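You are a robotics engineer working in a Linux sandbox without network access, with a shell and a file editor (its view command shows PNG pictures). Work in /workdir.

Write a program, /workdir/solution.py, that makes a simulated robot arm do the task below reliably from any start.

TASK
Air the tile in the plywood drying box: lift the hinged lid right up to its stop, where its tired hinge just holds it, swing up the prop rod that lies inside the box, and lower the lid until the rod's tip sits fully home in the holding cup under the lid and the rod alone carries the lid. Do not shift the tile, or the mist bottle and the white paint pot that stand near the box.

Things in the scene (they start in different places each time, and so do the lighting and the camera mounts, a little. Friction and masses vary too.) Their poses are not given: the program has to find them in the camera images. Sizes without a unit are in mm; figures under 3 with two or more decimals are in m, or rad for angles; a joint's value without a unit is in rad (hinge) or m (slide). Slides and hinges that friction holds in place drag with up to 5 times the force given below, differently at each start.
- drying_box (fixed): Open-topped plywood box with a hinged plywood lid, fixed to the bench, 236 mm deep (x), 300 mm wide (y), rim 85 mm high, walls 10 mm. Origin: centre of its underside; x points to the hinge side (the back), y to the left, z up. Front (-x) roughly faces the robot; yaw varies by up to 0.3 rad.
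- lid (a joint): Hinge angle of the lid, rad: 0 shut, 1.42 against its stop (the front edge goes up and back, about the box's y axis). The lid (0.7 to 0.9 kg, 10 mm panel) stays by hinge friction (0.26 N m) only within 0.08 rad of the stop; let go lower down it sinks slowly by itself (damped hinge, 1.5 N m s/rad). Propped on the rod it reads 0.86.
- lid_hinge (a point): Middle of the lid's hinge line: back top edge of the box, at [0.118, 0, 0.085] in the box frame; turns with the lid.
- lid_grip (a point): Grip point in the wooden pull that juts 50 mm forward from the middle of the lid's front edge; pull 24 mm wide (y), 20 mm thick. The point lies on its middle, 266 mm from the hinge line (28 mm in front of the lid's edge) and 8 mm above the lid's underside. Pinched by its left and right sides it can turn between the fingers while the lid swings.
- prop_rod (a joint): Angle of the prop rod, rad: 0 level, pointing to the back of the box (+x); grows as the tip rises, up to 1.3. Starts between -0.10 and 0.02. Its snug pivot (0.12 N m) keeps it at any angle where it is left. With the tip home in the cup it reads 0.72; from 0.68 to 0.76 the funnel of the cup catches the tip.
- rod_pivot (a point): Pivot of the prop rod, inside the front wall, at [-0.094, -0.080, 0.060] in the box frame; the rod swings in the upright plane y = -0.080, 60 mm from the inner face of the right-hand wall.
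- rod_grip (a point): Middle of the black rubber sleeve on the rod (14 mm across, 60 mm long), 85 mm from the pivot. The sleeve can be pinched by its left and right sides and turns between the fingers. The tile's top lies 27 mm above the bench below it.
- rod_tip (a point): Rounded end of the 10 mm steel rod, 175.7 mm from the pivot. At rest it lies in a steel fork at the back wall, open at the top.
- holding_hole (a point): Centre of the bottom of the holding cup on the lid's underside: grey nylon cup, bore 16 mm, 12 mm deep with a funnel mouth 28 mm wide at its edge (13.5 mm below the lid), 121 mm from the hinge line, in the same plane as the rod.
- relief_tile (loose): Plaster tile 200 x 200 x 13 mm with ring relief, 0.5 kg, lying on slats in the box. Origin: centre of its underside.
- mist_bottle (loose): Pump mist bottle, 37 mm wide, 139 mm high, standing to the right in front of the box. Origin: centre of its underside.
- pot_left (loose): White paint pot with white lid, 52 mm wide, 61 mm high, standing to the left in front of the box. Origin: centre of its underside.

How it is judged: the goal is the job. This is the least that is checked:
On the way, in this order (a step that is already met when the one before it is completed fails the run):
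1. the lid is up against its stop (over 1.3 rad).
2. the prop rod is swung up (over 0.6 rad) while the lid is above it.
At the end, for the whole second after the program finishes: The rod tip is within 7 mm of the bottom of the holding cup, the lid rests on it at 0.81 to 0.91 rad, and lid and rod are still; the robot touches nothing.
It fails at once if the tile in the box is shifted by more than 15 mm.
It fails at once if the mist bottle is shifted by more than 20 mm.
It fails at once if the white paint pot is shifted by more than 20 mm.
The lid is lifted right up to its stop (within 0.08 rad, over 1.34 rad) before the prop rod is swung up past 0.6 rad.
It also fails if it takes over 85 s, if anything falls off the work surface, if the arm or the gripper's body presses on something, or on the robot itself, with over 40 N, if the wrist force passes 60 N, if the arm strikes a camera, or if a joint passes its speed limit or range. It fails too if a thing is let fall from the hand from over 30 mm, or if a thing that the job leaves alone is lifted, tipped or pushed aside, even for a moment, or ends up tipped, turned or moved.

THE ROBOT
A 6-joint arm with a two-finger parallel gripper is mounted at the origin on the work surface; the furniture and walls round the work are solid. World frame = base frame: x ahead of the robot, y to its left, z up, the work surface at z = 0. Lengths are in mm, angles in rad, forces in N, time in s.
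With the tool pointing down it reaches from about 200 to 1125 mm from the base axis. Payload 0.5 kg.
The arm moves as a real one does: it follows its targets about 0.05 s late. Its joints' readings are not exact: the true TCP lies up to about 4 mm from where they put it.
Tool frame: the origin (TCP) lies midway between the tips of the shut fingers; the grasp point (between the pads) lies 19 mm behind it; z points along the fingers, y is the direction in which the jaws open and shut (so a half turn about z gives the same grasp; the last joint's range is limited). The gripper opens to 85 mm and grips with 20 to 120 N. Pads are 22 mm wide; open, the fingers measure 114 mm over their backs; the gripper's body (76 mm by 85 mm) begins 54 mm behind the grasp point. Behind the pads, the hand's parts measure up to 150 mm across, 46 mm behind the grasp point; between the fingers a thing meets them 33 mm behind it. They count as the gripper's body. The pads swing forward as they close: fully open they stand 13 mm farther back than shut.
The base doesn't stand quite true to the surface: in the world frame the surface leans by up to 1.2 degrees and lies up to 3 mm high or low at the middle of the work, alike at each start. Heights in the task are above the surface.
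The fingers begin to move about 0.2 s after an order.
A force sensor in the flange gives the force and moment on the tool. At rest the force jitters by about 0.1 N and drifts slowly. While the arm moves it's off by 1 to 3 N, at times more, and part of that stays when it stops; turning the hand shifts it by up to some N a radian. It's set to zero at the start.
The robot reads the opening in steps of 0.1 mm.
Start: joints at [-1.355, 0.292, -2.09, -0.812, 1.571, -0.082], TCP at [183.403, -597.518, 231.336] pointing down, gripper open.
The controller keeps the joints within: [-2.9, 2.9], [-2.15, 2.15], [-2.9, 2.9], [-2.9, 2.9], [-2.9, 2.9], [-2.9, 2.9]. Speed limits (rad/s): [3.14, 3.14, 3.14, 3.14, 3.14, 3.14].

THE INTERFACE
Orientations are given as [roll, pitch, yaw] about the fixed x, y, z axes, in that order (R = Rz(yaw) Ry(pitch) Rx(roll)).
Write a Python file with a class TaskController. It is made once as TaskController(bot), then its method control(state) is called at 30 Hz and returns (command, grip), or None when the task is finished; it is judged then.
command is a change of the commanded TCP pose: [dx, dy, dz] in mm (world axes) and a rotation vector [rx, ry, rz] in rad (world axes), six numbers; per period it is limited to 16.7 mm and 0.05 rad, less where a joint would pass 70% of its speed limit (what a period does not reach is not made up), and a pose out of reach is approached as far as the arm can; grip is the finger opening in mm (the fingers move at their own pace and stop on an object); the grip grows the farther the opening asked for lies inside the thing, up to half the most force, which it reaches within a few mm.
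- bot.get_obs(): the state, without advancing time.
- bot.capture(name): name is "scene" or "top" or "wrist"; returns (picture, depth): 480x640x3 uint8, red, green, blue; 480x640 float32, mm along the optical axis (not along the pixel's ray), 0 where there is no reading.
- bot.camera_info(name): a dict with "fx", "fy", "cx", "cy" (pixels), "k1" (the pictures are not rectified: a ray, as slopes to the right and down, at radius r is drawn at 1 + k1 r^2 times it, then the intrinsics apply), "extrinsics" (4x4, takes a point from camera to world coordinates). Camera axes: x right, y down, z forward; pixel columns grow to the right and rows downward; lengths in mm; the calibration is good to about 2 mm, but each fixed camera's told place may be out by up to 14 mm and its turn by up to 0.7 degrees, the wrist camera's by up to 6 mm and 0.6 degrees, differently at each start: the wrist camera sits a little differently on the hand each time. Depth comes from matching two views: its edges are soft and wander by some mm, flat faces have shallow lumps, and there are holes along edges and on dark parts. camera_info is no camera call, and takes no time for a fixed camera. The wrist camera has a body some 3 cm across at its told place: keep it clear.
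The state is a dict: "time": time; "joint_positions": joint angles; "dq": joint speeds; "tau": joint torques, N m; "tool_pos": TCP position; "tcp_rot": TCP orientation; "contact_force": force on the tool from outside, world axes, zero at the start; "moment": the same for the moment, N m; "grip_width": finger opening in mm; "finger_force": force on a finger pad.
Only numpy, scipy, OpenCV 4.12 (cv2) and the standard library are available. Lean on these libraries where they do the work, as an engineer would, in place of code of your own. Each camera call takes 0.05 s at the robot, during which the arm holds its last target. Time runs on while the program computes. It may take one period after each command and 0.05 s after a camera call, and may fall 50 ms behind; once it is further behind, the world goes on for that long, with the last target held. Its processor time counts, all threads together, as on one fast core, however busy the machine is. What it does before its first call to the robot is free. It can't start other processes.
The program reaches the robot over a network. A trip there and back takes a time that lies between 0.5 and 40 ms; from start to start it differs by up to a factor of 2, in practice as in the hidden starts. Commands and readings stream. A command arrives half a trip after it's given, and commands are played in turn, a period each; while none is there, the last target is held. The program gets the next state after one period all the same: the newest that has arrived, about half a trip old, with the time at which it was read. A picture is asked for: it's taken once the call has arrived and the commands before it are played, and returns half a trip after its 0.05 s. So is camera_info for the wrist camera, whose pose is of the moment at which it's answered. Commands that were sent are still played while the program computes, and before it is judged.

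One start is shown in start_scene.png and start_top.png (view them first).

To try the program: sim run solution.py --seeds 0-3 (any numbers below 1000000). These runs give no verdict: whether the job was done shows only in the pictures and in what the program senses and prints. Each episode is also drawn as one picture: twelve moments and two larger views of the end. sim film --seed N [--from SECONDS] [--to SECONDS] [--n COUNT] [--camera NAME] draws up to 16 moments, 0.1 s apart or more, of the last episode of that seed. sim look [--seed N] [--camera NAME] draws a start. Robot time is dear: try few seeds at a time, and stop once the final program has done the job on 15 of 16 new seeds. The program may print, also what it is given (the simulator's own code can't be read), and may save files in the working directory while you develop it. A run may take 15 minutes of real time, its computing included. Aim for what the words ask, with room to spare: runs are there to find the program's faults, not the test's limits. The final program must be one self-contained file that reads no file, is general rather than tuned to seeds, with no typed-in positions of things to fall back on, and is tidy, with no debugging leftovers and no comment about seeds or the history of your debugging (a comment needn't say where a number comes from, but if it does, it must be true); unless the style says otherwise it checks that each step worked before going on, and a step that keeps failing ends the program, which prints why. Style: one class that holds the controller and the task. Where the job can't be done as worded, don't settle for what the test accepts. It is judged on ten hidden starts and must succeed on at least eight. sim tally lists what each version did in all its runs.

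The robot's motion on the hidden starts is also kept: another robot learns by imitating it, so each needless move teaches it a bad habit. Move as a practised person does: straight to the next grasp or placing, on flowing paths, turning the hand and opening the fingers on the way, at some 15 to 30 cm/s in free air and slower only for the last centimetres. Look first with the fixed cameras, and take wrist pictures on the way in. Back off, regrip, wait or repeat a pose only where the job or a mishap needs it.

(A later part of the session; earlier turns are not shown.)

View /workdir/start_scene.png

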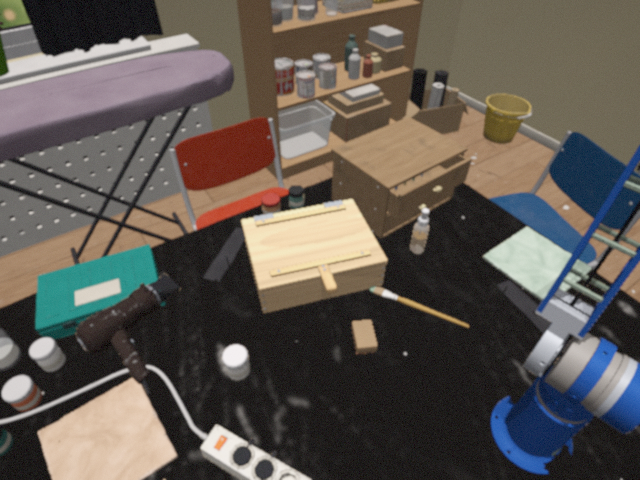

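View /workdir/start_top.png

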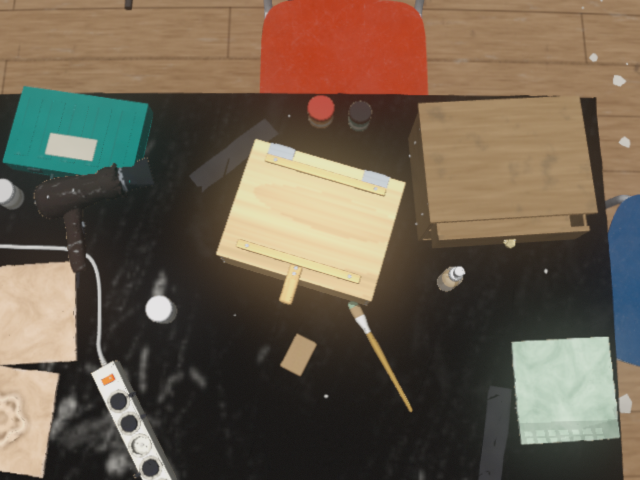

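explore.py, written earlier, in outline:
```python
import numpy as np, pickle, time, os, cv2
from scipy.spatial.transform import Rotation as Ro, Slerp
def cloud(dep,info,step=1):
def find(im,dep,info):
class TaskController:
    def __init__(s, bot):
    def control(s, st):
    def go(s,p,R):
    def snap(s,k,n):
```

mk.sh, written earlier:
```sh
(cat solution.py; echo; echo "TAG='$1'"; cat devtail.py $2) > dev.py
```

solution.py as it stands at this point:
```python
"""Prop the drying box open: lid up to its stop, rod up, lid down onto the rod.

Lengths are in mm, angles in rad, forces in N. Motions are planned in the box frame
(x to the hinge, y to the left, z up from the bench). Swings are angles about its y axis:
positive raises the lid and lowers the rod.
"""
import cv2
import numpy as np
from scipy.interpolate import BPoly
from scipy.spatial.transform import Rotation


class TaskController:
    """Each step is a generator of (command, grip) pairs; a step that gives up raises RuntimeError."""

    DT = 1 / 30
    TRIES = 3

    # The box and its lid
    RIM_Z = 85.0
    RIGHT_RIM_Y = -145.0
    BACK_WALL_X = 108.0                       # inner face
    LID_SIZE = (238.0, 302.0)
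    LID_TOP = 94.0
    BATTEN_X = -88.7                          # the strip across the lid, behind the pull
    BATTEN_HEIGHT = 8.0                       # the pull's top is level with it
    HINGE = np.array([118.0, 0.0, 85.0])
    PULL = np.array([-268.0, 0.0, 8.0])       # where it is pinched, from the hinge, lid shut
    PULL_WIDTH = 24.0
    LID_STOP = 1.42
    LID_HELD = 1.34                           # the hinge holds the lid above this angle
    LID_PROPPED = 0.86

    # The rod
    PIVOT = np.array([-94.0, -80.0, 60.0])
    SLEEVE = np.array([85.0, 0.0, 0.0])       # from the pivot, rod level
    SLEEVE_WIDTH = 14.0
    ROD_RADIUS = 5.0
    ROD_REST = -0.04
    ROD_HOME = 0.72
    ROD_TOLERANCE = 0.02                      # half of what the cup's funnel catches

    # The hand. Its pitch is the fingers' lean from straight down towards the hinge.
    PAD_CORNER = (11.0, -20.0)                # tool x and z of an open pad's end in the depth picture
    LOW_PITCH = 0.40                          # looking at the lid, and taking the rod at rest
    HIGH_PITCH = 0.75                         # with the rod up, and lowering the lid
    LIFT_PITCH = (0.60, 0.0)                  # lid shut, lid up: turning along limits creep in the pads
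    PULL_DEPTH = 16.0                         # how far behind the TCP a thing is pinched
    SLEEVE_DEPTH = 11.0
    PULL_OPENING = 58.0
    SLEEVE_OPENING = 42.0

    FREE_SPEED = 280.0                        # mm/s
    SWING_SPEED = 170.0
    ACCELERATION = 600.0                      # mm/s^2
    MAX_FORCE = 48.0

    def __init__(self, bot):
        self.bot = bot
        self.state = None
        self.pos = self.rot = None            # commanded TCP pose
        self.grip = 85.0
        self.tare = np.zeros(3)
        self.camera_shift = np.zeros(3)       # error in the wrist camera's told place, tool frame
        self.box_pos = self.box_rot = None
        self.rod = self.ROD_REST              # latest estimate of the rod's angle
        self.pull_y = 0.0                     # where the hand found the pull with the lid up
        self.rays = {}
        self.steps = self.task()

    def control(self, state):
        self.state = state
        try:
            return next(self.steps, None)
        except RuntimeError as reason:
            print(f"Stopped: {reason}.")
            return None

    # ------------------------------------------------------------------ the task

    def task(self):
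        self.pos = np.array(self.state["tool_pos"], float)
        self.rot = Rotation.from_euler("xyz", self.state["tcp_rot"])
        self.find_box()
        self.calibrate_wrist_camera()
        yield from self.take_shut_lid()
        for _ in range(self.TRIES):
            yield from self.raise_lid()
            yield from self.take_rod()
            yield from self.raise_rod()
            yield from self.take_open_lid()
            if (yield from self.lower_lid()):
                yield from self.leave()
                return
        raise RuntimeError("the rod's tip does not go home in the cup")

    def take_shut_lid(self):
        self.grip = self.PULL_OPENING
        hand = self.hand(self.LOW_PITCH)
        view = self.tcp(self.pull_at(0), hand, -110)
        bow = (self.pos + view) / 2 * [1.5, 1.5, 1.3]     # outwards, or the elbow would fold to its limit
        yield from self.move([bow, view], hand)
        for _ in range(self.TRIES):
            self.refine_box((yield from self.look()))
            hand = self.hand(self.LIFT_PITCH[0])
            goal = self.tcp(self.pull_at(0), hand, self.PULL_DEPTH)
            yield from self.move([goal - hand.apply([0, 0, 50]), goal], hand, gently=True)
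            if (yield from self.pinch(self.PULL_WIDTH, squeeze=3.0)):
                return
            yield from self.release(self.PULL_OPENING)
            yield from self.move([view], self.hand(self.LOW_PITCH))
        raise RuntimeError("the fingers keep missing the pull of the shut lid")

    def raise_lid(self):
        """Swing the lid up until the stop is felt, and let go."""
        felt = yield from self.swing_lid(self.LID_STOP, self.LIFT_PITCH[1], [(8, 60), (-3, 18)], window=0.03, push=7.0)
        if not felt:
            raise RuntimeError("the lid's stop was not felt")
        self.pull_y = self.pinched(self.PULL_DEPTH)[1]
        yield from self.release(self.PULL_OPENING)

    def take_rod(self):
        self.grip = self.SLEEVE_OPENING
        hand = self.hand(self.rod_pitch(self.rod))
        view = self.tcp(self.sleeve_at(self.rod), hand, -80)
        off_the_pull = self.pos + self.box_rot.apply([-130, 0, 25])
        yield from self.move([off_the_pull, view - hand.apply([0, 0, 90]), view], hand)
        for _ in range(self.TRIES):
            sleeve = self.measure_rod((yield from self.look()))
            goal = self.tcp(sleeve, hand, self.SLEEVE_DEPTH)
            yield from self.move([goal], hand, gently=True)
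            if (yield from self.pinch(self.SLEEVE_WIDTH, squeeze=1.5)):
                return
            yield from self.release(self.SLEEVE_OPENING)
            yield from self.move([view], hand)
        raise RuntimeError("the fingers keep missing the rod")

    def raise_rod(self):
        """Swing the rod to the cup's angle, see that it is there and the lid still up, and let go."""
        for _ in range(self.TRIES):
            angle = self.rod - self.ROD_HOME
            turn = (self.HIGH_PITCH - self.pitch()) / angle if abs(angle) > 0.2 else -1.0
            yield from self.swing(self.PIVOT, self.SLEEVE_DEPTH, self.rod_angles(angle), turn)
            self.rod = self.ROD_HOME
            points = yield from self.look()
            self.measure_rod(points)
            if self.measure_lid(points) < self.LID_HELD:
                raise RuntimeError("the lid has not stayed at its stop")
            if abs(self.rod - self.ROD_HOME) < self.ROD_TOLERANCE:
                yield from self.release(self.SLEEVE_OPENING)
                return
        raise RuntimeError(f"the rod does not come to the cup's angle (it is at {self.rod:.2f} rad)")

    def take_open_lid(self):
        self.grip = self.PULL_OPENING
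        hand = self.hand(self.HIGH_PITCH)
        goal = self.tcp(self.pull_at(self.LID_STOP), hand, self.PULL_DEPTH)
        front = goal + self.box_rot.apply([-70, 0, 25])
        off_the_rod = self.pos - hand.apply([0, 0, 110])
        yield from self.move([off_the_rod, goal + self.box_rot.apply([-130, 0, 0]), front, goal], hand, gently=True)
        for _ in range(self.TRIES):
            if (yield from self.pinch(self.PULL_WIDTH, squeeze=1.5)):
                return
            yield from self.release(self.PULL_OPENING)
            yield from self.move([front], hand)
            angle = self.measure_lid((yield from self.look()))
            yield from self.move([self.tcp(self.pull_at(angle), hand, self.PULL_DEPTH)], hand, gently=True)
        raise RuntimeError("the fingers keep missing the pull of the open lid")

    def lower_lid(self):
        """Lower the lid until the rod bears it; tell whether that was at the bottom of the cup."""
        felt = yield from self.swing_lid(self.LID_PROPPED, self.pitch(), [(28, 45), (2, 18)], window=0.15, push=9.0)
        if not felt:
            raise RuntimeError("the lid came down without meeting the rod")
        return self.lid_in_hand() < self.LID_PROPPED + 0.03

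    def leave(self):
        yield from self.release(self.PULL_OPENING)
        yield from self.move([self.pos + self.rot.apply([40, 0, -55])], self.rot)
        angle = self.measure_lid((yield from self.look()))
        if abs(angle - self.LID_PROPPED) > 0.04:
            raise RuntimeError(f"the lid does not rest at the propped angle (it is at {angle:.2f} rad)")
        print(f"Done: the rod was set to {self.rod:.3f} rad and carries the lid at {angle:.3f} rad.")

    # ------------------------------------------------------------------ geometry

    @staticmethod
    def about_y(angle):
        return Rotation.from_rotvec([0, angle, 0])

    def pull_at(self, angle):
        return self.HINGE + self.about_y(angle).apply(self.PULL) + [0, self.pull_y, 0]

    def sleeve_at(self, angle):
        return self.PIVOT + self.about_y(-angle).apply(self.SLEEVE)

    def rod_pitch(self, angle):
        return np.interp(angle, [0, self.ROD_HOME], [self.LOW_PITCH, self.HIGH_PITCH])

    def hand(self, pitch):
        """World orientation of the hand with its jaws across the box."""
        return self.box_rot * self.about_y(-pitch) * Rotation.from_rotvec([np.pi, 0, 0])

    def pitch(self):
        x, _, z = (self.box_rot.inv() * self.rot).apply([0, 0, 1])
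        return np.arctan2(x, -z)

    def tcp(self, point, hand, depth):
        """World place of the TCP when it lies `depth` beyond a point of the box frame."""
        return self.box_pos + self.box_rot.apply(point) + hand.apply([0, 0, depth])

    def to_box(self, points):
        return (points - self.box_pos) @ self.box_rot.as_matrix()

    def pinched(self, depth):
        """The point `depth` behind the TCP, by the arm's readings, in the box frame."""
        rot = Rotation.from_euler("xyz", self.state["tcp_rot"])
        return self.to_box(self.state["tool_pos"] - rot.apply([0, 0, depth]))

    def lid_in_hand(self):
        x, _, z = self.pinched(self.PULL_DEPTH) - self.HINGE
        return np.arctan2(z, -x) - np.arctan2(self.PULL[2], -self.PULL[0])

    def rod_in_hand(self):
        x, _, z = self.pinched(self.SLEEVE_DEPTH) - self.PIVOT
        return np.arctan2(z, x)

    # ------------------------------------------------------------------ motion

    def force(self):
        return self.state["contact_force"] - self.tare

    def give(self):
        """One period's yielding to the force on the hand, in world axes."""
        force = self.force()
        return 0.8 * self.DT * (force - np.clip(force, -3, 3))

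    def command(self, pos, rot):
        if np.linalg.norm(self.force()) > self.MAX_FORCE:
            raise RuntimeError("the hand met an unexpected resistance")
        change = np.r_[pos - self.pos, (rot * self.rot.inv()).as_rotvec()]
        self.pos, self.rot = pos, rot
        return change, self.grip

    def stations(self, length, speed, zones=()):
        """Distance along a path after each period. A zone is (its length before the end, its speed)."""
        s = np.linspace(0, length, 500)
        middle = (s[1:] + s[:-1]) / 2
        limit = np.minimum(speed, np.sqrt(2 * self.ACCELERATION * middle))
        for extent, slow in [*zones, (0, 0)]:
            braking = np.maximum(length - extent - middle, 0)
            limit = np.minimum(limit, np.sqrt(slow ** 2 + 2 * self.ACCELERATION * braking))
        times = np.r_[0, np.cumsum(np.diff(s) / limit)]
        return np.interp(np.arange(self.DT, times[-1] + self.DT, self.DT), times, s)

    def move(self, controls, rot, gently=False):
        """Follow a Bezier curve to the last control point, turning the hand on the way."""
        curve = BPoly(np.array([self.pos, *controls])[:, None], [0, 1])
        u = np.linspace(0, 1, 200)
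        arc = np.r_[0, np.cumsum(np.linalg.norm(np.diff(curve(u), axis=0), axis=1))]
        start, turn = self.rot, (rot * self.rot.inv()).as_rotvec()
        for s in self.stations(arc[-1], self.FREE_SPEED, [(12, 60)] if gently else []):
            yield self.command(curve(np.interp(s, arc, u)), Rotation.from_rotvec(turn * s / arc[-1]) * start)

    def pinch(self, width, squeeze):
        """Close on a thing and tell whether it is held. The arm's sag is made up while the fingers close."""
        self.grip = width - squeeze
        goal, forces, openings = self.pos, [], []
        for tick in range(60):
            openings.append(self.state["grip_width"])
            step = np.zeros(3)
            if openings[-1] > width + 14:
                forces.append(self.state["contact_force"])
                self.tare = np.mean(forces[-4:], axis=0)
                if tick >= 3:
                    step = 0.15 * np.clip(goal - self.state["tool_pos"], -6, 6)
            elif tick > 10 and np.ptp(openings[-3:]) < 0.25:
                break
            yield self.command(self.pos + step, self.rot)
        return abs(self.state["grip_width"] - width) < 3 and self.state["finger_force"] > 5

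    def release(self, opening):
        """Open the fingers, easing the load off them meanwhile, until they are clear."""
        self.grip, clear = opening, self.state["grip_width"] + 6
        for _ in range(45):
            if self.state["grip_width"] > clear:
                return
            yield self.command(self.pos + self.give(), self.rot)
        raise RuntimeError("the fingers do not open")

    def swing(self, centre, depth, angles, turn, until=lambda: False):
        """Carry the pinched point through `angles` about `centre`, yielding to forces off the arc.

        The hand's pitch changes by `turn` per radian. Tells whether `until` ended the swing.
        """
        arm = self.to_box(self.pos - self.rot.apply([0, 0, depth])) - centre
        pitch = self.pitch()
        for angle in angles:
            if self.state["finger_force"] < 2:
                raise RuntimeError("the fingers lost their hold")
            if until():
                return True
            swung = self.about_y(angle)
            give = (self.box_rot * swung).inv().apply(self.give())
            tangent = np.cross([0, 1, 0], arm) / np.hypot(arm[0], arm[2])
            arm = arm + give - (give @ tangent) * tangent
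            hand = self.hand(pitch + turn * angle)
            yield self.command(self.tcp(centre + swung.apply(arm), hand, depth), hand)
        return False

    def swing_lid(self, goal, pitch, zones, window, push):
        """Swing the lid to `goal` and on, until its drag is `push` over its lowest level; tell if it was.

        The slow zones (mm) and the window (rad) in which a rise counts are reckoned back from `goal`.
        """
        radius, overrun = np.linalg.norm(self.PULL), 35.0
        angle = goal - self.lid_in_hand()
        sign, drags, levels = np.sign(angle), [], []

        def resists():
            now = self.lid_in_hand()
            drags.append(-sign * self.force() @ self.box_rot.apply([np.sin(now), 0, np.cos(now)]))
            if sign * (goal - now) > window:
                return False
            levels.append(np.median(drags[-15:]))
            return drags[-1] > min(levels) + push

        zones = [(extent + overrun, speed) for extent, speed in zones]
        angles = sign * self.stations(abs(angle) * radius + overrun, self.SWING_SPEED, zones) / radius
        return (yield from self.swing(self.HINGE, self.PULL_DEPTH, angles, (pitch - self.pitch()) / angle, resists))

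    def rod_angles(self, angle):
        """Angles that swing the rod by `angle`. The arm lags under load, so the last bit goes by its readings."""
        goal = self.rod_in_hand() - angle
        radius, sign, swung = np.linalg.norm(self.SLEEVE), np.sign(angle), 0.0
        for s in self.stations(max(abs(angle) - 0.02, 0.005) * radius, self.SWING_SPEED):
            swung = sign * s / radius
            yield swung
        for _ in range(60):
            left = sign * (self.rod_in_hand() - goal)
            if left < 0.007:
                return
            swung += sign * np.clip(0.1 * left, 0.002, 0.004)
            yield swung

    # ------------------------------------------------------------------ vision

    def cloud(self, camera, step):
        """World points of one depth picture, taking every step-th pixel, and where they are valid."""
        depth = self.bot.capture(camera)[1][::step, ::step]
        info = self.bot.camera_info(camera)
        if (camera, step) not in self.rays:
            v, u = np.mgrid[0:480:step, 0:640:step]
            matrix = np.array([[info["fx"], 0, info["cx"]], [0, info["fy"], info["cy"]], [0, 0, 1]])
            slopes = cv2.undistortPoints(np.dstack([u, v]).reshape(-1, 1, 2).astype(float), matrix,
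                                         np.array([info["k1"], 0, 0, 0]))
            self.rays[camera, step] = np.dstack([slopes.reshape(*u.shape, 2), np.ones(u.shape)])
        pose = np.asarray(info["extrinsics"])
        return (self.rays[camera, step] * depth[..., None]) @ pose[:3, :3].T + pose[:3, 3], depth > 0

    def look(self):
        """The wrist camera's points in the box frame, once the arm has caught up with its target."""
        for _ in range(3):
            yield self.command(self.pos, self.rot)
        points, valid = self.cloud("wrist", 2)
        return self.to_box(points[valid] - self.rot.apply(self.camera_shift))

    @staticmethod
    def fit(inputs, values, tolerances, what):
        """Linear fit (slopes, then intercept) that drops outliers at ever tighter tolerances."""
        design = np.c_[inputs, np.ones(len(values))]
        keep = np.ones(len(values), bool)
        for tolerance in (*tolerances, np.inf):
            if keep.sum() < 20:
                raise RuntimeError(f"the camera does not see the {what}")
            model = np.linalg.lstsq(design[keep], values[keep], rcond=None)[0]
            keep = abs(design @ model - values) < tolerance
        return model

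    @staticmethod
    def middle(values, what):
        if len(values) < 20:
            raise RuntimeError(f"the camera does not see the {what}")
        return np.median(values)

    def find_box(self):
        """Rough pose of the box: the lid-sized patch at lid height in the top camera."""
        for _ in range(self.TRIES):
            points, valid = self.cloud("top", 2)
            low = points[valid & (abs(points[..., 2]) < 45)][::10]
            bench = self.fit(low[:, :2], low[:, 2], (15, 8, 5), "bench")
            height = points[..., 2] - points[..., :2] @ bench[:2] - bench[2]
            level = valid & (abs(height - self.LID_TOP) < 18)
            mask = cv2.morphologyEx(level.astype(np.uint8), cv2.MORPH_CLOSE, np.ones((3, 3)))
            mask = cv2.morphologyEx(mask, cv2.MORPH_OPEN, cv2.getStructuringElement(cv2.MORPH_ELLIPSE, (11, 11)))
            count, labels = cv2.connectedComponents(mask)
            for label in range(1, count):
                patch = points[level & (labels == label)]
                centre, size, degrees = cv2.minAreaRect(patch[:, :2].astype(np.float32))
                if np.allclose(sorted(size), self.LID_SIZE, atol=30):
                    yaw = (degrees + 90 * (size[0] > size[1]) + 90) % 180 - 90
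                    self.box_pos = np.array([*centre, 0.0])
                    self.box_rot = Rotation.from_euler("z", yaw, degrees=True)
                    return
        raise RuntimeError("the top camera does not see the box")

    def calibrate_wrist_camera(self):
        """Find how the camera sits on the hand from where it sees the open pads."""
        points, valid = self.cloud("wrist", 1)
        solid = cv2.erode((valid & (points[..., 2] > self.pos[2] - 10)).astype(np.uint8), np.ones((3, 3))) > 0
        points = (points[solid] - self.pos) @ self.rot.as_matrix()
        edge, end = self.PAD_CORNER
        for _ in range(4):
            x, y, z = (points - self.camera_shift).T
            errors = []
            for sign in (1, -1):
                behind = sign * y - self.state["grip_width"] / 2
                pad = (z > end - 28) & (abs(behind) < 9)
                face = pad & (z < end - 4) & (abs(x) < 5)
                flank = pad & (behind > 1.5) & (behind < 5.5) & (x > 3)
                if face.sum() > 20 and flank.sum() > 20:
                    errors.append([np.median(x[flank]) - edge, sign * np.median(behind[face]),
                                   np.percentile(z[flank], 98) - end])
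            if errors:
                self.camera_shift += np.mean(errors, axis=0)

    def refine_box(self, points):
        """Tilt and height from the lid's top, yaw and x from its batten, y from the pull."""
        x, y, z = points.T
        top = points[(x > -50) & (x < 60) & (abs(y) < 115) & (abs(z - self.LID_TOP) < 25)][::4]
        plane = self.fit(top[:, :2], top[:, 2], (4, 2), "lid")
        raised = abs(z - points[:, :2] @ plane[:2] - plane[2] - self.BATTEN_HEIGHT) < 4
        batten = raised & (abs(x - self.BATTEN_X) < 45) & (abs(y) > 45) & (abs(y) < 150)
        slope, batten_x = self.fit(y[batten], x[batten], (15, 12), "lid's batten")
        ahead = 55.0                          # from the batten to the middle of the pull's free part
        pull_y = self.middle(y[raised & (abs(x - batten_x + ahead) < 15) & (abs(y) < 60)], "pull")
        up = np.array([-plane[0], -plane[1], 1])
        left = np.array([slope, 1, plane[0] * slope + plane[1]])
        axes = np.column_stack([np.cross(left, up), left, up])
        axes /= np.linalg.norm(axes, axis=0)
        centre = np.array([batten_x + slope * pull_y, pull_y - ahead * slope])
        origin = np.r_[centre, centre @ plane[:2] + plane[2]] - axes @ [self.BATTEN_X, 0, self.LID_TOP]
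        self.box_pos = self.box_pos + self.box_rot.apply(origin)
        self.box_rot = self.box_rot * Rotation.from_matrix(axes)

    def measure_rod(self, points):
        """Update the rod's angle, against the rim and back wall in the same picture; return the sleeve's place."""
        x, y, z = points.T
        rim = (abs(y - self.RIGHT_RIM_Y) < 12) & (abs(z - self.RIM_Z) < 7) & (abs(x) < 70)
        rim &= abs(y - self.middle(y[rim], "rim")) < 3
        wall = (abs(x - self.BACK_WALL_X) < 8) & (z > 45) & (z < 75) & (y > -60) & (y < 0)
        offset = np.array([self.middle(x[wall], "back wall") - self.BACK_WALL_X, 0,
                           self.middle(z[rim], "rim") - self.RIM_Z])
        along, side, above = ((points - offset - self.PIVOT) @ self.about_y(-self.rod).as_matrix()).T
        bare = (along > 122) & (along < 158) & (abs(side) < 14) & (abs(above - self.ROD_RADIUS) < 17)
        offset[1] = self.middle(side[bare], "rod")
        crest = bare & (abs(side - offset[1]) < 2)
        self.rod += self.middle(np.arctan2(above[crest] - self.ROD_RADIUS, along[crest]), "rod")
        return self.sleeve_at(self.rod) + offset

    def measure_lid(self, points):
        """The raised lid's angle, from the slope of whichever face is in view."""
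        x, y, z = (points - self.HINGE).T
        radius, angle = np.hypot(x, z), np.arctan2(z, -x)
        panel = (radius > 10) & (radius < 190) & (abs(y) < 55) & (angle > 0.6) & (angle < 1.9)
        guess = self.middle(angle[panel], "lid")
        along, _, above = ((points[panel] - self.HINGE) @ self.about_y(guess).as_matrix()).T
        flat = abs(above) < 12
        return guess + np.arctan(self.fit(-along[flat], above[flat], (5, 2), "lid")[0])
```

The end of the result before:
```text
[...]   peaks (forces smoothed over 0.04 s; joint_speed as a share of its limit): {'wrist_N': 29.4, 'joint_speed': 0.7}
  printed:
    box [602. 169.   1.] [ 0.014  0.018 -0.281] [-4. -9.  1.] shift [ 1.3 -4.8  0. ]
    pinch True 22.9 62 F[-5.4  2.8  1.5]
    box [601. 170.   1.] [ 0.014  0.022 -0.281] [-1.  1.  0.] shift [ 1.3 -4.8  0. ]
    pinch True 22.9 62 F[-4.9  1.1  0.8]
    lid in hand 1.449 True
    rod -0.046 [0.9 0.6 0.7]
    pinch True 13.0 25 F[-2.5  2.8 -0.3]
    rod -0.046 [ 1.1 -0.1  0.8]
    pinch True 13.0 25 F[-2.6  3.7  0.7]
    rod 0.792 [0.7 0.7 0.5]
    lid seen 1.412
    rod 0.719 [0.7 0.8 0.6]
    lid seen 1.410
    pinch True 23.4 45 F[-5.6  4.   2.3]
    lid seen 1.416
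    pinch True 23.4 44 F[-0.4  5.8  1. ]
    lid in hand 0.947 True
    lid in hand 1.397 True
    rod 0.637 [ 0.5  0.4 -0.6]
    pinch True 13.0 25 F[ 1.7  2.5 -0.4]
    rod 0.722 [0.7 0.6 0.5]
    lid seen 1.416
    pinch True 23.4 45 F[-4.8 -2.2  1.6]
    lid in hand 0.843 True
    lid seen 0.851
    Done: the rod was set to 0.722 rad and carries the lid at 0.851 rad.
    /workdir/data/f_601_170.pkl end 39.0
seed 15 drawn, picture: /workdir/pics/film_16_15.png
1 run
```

```bash
cd /workdir; cat > bt.py <<'E'
import pickle,glob,numpy as np
from explore import cloud
np.set_printoptions(precision=2,suppress=True,linewidth=200)
for f in sorted(glob.glob('data/[bcg]_*')+glob.glob('data/start[13]*')):
    d=pickle.load(open(f,'rb'))
    dep,info=(d['top'][1],d['top_info']) if 'top' in d else (d['pics'][0]['dep'],d['pics'][0]['info'])
    P,ok=cloud(dep,info,1);P=P[ok];b=P[(P[:,2]>70)&(P[:,2]<180)&(P[:,0]<505)&(P[:,0]>330)&(P[:,1]<-70)&(P[:,1]>-300)]
    print(f,np.median(b,0).round(),len(b),d['box'][1].as_euler('xyz')[2].round(2) if 'box' in d else '')
d=pickle.load(open('data/f_601_170.pkl','rb'))
for s in d['log']:
    if abs(s['dq']).max()>1.8: print(round(s['time'],2),s['phase'],s['dq'])
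E
python3 bt.py; sim film --seed 14 --from 11 --to 14.5 --n 4 --camera top
```

```text
data/b_581_114.pkl [ 487. -149.  104.] 256 -0.26
data/b_594_182.pkl [ 431. -126.   96.] 154 0.26
data/c_574_133.pkl [ 457. -161.   93.] 219 -0.3
data/c_582_181.pkl [ 486. -169.   86.] 145 -0.2
data/c_601_169.pkl [ 495. -134.  101.] 205 -0.28
data/c_609_124.pkl [ 466. -129.   99.] 215 0.21
data/c_612_170.pkl [ 501. -155.   91.] 112 -0.16
data/c_617_108.pkl [ 492. -137.   93.] 191 -0.22
data/start1.pkl [ 493. -140.   94.] 174 
data/start3.pkl [ 448. -171.   94.] 154 
27.8 raise_lid/swing_lid/swing_lid/swing [-0.31 -0.36  0.58  1.81  0.64 -0.03]
27.83 raise_lid/swing_lid/swing_lid/swing [-0.32 -0.31  0.64  1.83  0.65 -0.01]
30.0 take_rod/move [ 0.13  0.31 -0.88 -1.87 -0.38  0.  ]
30.03 take_rod/move [ 0.12  0.44 -0.86 -1.96 -0.38  0.  ]
30.07 take_rod/move [ 0.1   0.59 -0.83 -2.07 -0.37 -0.  ]
30.1 take_rod/move [ 0.08  0.73 -0.79 -2.16 -0.36 -0.07]
30.13 take_rod/move [ 0.06  0.86 -0.73 -2.19 -0.34 -0.09]
30.17 take_rod/move [ 0.04  0.98 -0.64 -2.2  -0.32 -0.12]
30.2 take_rod/move [ 0.02  1.08 -0.55 -2.2  -0.3  -0.14]
30.23 take_rod/move [-0.    1.18 -0.46 -2.19 -0.28 -0.16]
30.27 take_rod/move [-0.    1.22 -0.36 -2.1  -0.25 -0.17]
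30.3 take_rod/move [ 0.    1.21 -0.25 -1.93 -0.22 -0.17]
picture: /workdir/pics/part_2_14.png
```

View /workdir/pics/part_2_14.png

```bash
cd /workdir; cat > wc.py <<'E'
import numpy as np,itertools
from scipy.spatial.transform import Rotation as Ro
for lo,hi in((.4,.75),(.3,.75),(.3,.68),(.25,.6)):
  best=(1e9,)
  for bx,by,yaw in itertools.product((570,600,625),(95,130),(.1,.2,.3)):
    B=Ro.from_euler('z',yaw)
    for th in np.linspace(-.1,.72,12):
        ph=lo+(hi-lo)*(th+.1)/.82;z=np.array([np.sin(ph),0,-np.cos(ph)])
        j5=np.array([bx,by,0])+B.apply(np.array([-94+85*np.cos(th),-80,60+85*np.sin(th)])+(11-211.5)*z)
        q1=np.arctan2(j5[1],j5[0])-np.arcsin(51/np.hypot(*j5[:2]));y=np.array([-np.sin(q1),np.cos(q1),0])
        l=np.cross(y,B.apply(z));l/=np.linalg.norm(l);l*=np.sign(l[0]);j4=j5-146.6*l
        seg=j4-np.linspace(0,80,9)[:,None]*y
        for X,Y in itertools.product((425,450,475),(-120,-140,-170)):
            d=np.linalg.norm(seg-[X,Y,130],axis=1).min()-12-35
            best=min(best,(round(d),bx,by,yaw,round(th,2),X,Y,j4.round().tolist()))
  print(lo,hi,best)
E
python3 wc.py
```

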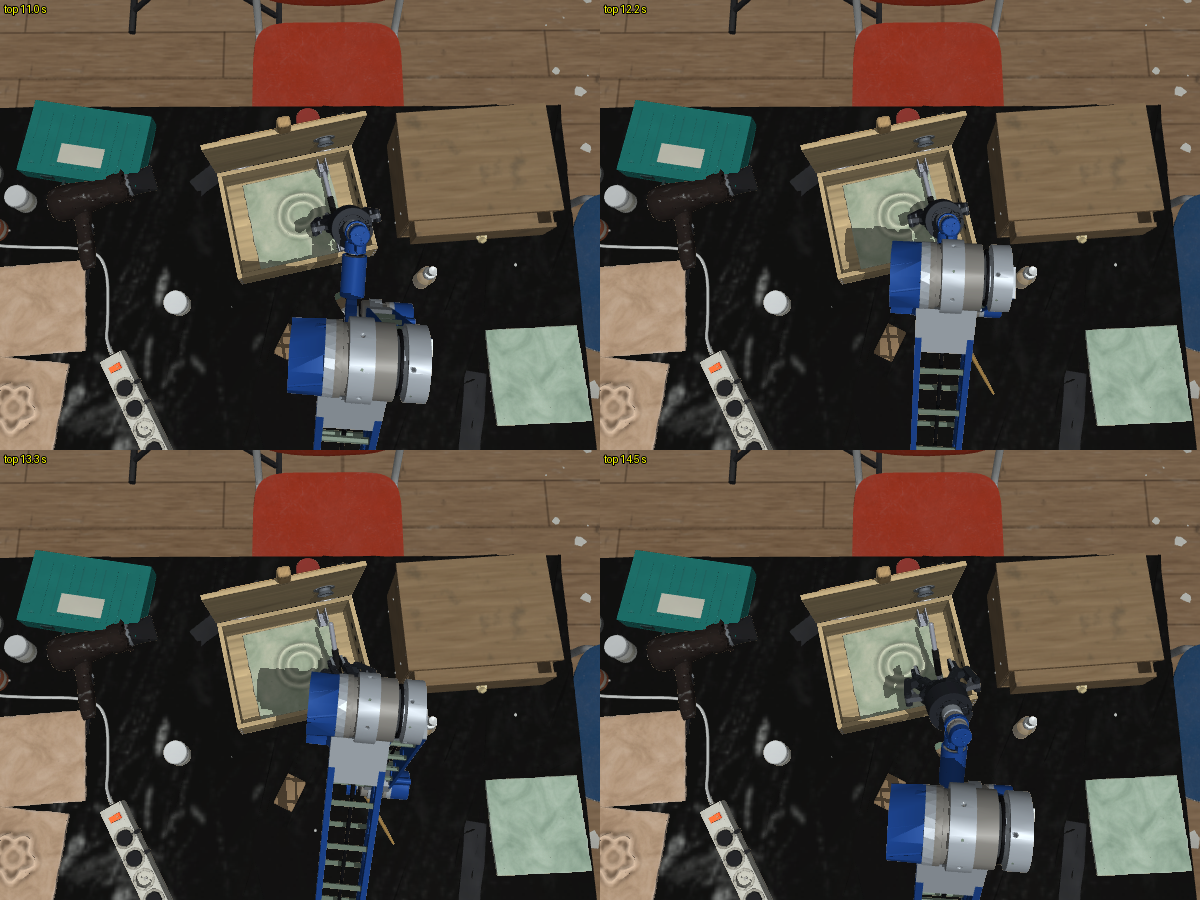

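```text
0.4 0.75 (22, 625, 95, 0.3, np.float64(0.2), 425, -120, [414.0, 1.0, 181.0])
0.3 0.75 (28, 625, 95, 0.3, np.float64(0.5), 425, -120, [396.0, -5.0, 182.0])
0.3 0.68 (35, 625, 95, 0.3, np.float64(0.42), 425, -120, [407.0, -1.0, 196.0])
0.25 0.6 (47, 625, 95, 0.3, np.float64(0.42), 425, -120, [414.0, 2.0, 211.0])
```

```bash
cd /workdir; python3 - <<'E'
s=open('solution.py').read()
def rep(a,b):
    global s
    assert s.count(a)==1,a
    s=s.replace(a,b)
rep("""    LIFT_PITCH = (0.60, 0.0)                  # lid shut, lid up: turning along limits creep in the pads
""","""    LIFT_PITCH = 0.60                         # taking the shut lid
    LIFT_TURN = -0.42                         # per radian of the lid: turning along limits creep in the pads
""")
rep("self.LIFT_PITCH[0]","self.LIFT_PITCH")
rep("self.LIFT_PITCH[1], [(8, 60), (-3, 18)], window=0.03","self.LIFT_TURN, [(8, 60), (-3, 18)], window=0.04")
rep("self.LID_PROPPED, self.pitch(), [","self.LID_PROPPED, 0.0, [")
rep("def swing_lid(self, goal, pitch,","def swing_lid(self, goal, turn,")
rep("angles, (pitch - self.pitch()) / angle, resists","angles, turn, resists")
rep('''from where it sees the open pads."""''','''from where it sees the open pads (else its told place stands)."""''')
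rep("""            turn = (self.HIGH_PITCH - self.pitch()) / angle if abs(angle) > 0.2 else -1.0
""","""            turn = (self.HIGH_PITCH - self.pitch()) / angle if abs(angle) > 0.2 else -1.0   # -1: along with the rod
""")
open('solution.py','w').write(s)
E
awk 'length>120' solution.py; sim run solution.py --seeds 100-107
```

```text
seed 100: ran (21.19 s, 0.06 s of it while the program computed)
  peaks (forces smoothed over 0.04 s; joint_speed as a share of its limit): {'wrist_N': 21.76, 'joint_speed': 0.49}
  printed:
    Done: the rod was set to 0.720 rad and carries the lid at 0.854 rad.
seed 101: ran (21.19 s, 0.05 s of it while the program computed)
  peaks (forces smoothed over 0.04 s; joint_speed as a share of its limit): {'wrist_N': 25.79, 'joint_speed': 0.55}
  printed:
    Done: the rod was set to 0.728 rad and carries the lid at 0.852 rad.
seed 102: ran (21.44 s, 0.07 s of it while the program computed)
  peaks (forces smoothed over 0.04 s; joint_speed as a share of its limit): {'wrist_N': 21.84, 'joint_speed': 0.62}
  printed:
    Done: the rod was set to 0.723 rad and carries the lid at 0.853 rad.
seed 103: ran (20.85 s, 0.05 s of it while the program computed)
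  peaks (forces smoothed over 0.04 s; joint_speed as a share of its limit): {'wrist_N': 26.62, 'joint_speed': 0.65}
  printed:
    Done: the rod was set to 0.739 rad and carries the lid at 0.856 rad.
seed 104: ran (21.79 s)
  peaks (forces smoothed over 0.04 s; joint_speed as a share of its limit): {'wrist_N': 23.23, 'joint_speed': 0.49}
  printed:
    Done: the rod was set to 0.711 rad and carries the lid at 0.853 rad.
seed 105: ran (21.6 s)
  peaks (forces smoothed over 0.04 s; joint_speed as a share of its limit): {'wrist_N': 25.06, 'joint_speed': 0.58}
  printed:
    Done: the rod was set to 0.706 rad and carries the lid at 0.853 rad.
seed 106: ran (21.33 s)
  peaks (forces smoothed over 0.04 s; joint_speed as a share of its limit): {'wrist_N': 25.62, 'joint_speed': 0.54}
  printed:
    Done: the rod was set to 0.732 rad and carries the lid at 0.848 rad.
seed 107: ran (20.71 s, 0.05 s of it while the program computed)
  peaks (forces smoothed over 0.04 s; joint_speed as a share of its limit): {'wrist_N': 22.39, 'joint_speed': 0.59}
  printed:
    Done: the rod was set to 0.717 rad and carries the lid at 0.855 rad.
seed 100 drawn, picture: /workdir/pics/film_24_100.png
seed 101 drawn, picture: /workdir/pics/film_24_101.png
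seed 102 drawn, picture: /workdir/pics/film_24_102.png
seed 103 drawn, picture: /workdir/pics/film_24_103.png
seed 104 drawn, picture: /workdir/pics/film_24_104.png
seed 105 drawn, picture: /workdir/pics/film_24_105.png
seed 106 drawn, picture: /workdir/pics/film_24_106.png
seed 107 drawn, picture: /workdir/pics/film_24_107.png
8 run
```

```bash
cd /workdir; sim run solution.py --seeds 108-115 | grep -v drawn; python3 - <<'E'
import cv2,glob,numpy as np
fs=sorted(glob.glob('pics/film_*_1[01][0-9].png'),key=lambda f:f[-7:]);print(len(fs))
t=[np.hstack([cv2.imread(f)[790:1125,150:500],cv2.imread(f)[740:1075,730:1080]]) for f in fs]
t+= [t[0]*0]*(18-len(t))
cv2.imwrite('a.png',np.vstack([np.hstack(t[i:i+3]) for i in range(0,18,3)]))
E
sim tally
```

View /workdir/a.png

View /workdir/pics/film_24_103.png

```text
seed 108: ran (21.27 s)
  peaks (forces smoothed over 0.04 s; joint_speed as a share of its limit): {'wrist_N': 23.03, 'joint_speed': 0.53}
  printed:
    Done: the rod was set to 0.722 rad and carries the lid at 0.854 rad.
seed 109: ran (21.16 s, 0.05 s of it while the program computed)
  peaks (forces smoothed over 0.04 s; joint_speed as a share of its limit): {'wrist_N': 21.21, 'joint_speed': 0.5}
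  printed:
    Done: the rod was set to 0.720 rad and carries the lid at 0.855 rad.
seed 110: ran (21.22 s, 0.06 s of it while the program computed)
  peaks (forces smoothed over 0.04 s; joint_speed as a share of its limit): {'wrist_N': 28.49, 'joint_speed': 0.5}
  printed:
    Done: the rod was set to 0.717 rad and carries the lid at 0.852 rad.
seed 111: ran (21.16 s)
  peaks (forces smoothed over 0.04 s; joint_speed as a share of its limit): {'wrist_N': 23.58, 'joint_speed': 0.68}
  printed:
    Done: the rod was set to 0.717 rad and carries the lid at 0.855 rad.
seed 112: ran (21.47 s, 0.05 s of it while the program computed)
  peaks (forces smoothed over 0.04 s; joint_speed as a share of its limit): {'wrist_N': 23.61, 'joint_speed': 0.53}
  printed:
    Done: the rod was set to 0.706 rad and carries the lid at 0.852 rad.
seed 113: ran (21.05 s)
  peaks (forces smoothed over 0.04 s; joint_speed as a share of its limit): {'wrist_N': 21.22, 'joint_speed': 0.7}
  printed:
    Done: the rod was set to 0.733 rad and carries the lid at 0.854 rad.
seed 114: ran (21.37 s)
  peaks (forces smoothed over 0.04 s; joint_speed as a share of its limit): {'wrist_N': 26.35, 'joint_speed': 0.55}
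  printed:
    Done: the rod was set to 0.723 rad and carries the lid at 0.847 rad.
seed 115: ran (21.26 s)
  peaks (forces smoothed over 0.04 s; joint_speed as a share of its limit): {'wrist_N': 25.01, 'joint_speed': 0.56}
  printed:
    Done: the rod was set to 0.723 rad and carries the lid at 0.851 rad.
8 run
16
version 1, grab.py: 4 runs, on seeds 0-3; peak wrist force 0 N, highest fall 0 mm, largest shift of a thing to be left alone 0 mm
version 2, explore.py: 2 runs, on seeds 1-2; peak wrist force 1 N, highest fall 0 mm, largest shift of a thing to be left alone 0 mm
version 3, dev.py: 1 runs, on seeds 1; peak wrist force 28 N, highest fall 0 mm, largest shift of a thing to be left alone 0 mm
version 4, dev.py: 2 runs, on seeds 1-2; peak wrist force 28 N, highest fall 0 mm, largest shift of a thing to be left alone 0 mm
version 5, dev.py: 6 runs, on seeds 10-15; peak wrist force 42 N, highest fall 0 mm, largest shift of a thing to be left alone 0 mm
version 6, dev.py: 1 runs, on seeds 15; peak wrist force 29 N, highest fall 0 mm, largest shift of a thing to be left alone 0 mm
version 7, solution.py as it stands: 16 runs, on seeds 100-115; peak wrist force 28 N, highest fall 0 mm, largest shift of a thing to be left alone 0 mm
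```

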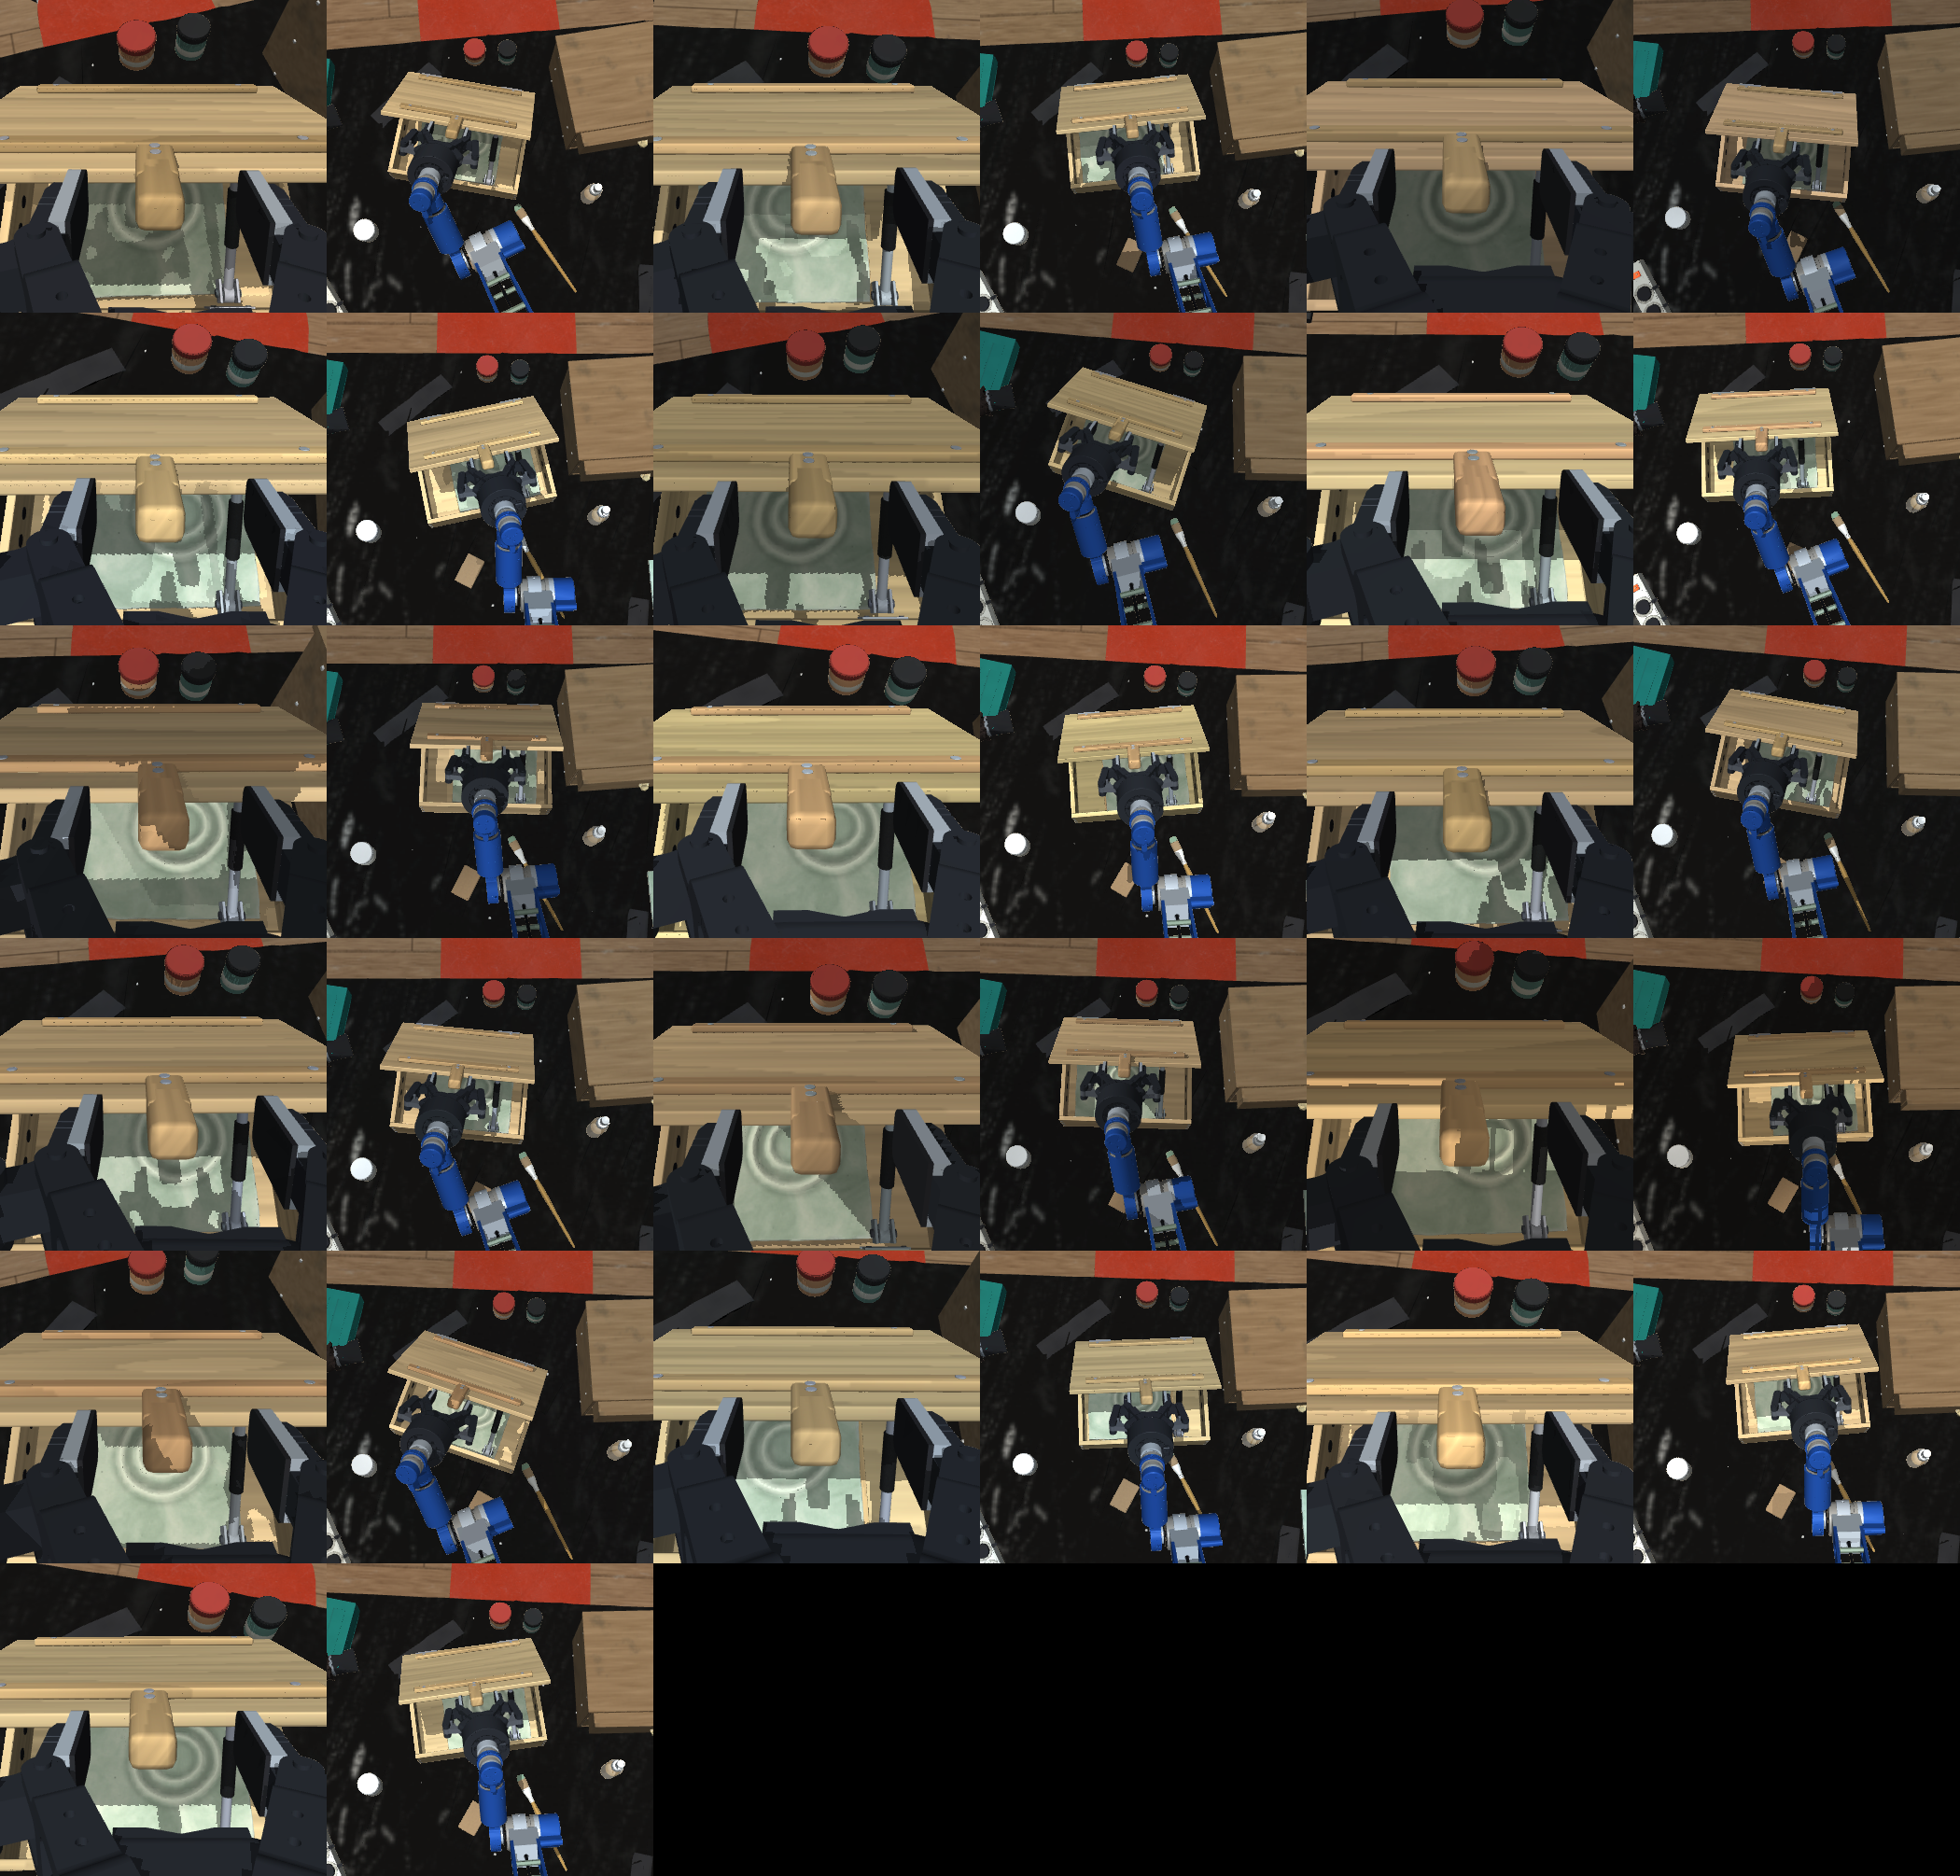

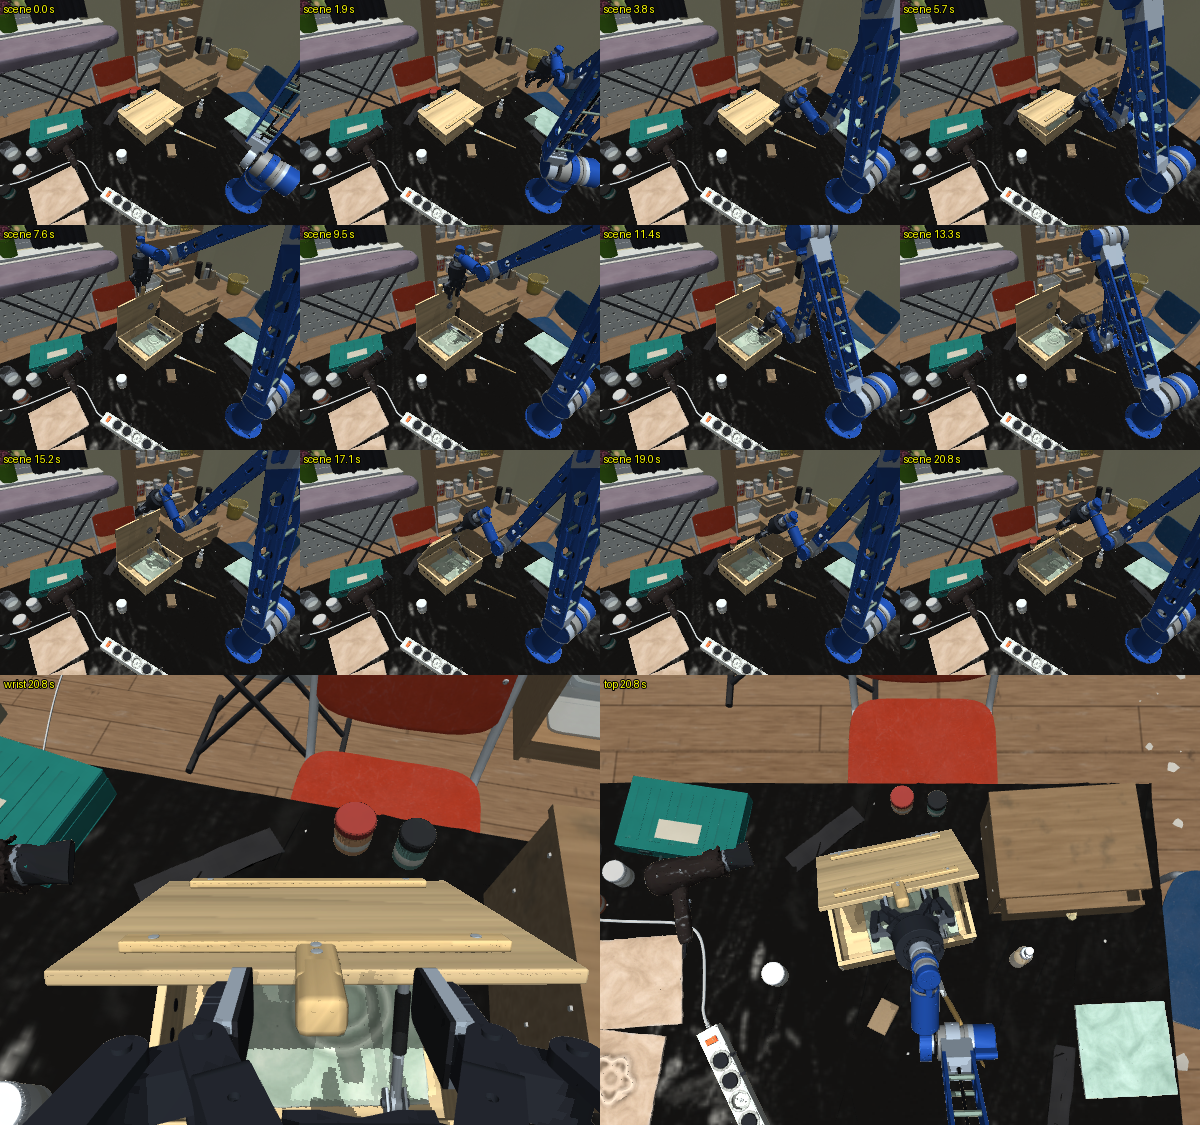

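```bash
cd /workdir; grep -nE "print|open\(|seed|pickle|^class|^import|^from" solution.py; wc -l solution.py; mkdir -p dev; mv a.png b.png t.txt mk.sh data $(ls *.py | grep -v solution.py) dev/; rm -rf __pycache__; ls
```

```text
7:import cv2
8:import numpy as np
9:from scipy.interpolate import BPoly
10:from scipy.spatial.transform import Rotation
13:class TaskController:
77:            print(f"Stopped: {reason}.")
184:        print(f"Done: the rod was set to {self.rod:.3f} rad and carries the lid at {angle:.3f} rad.")
470 solution.py
dev
pics
solution.py
start_scene.png
start_top.png
```

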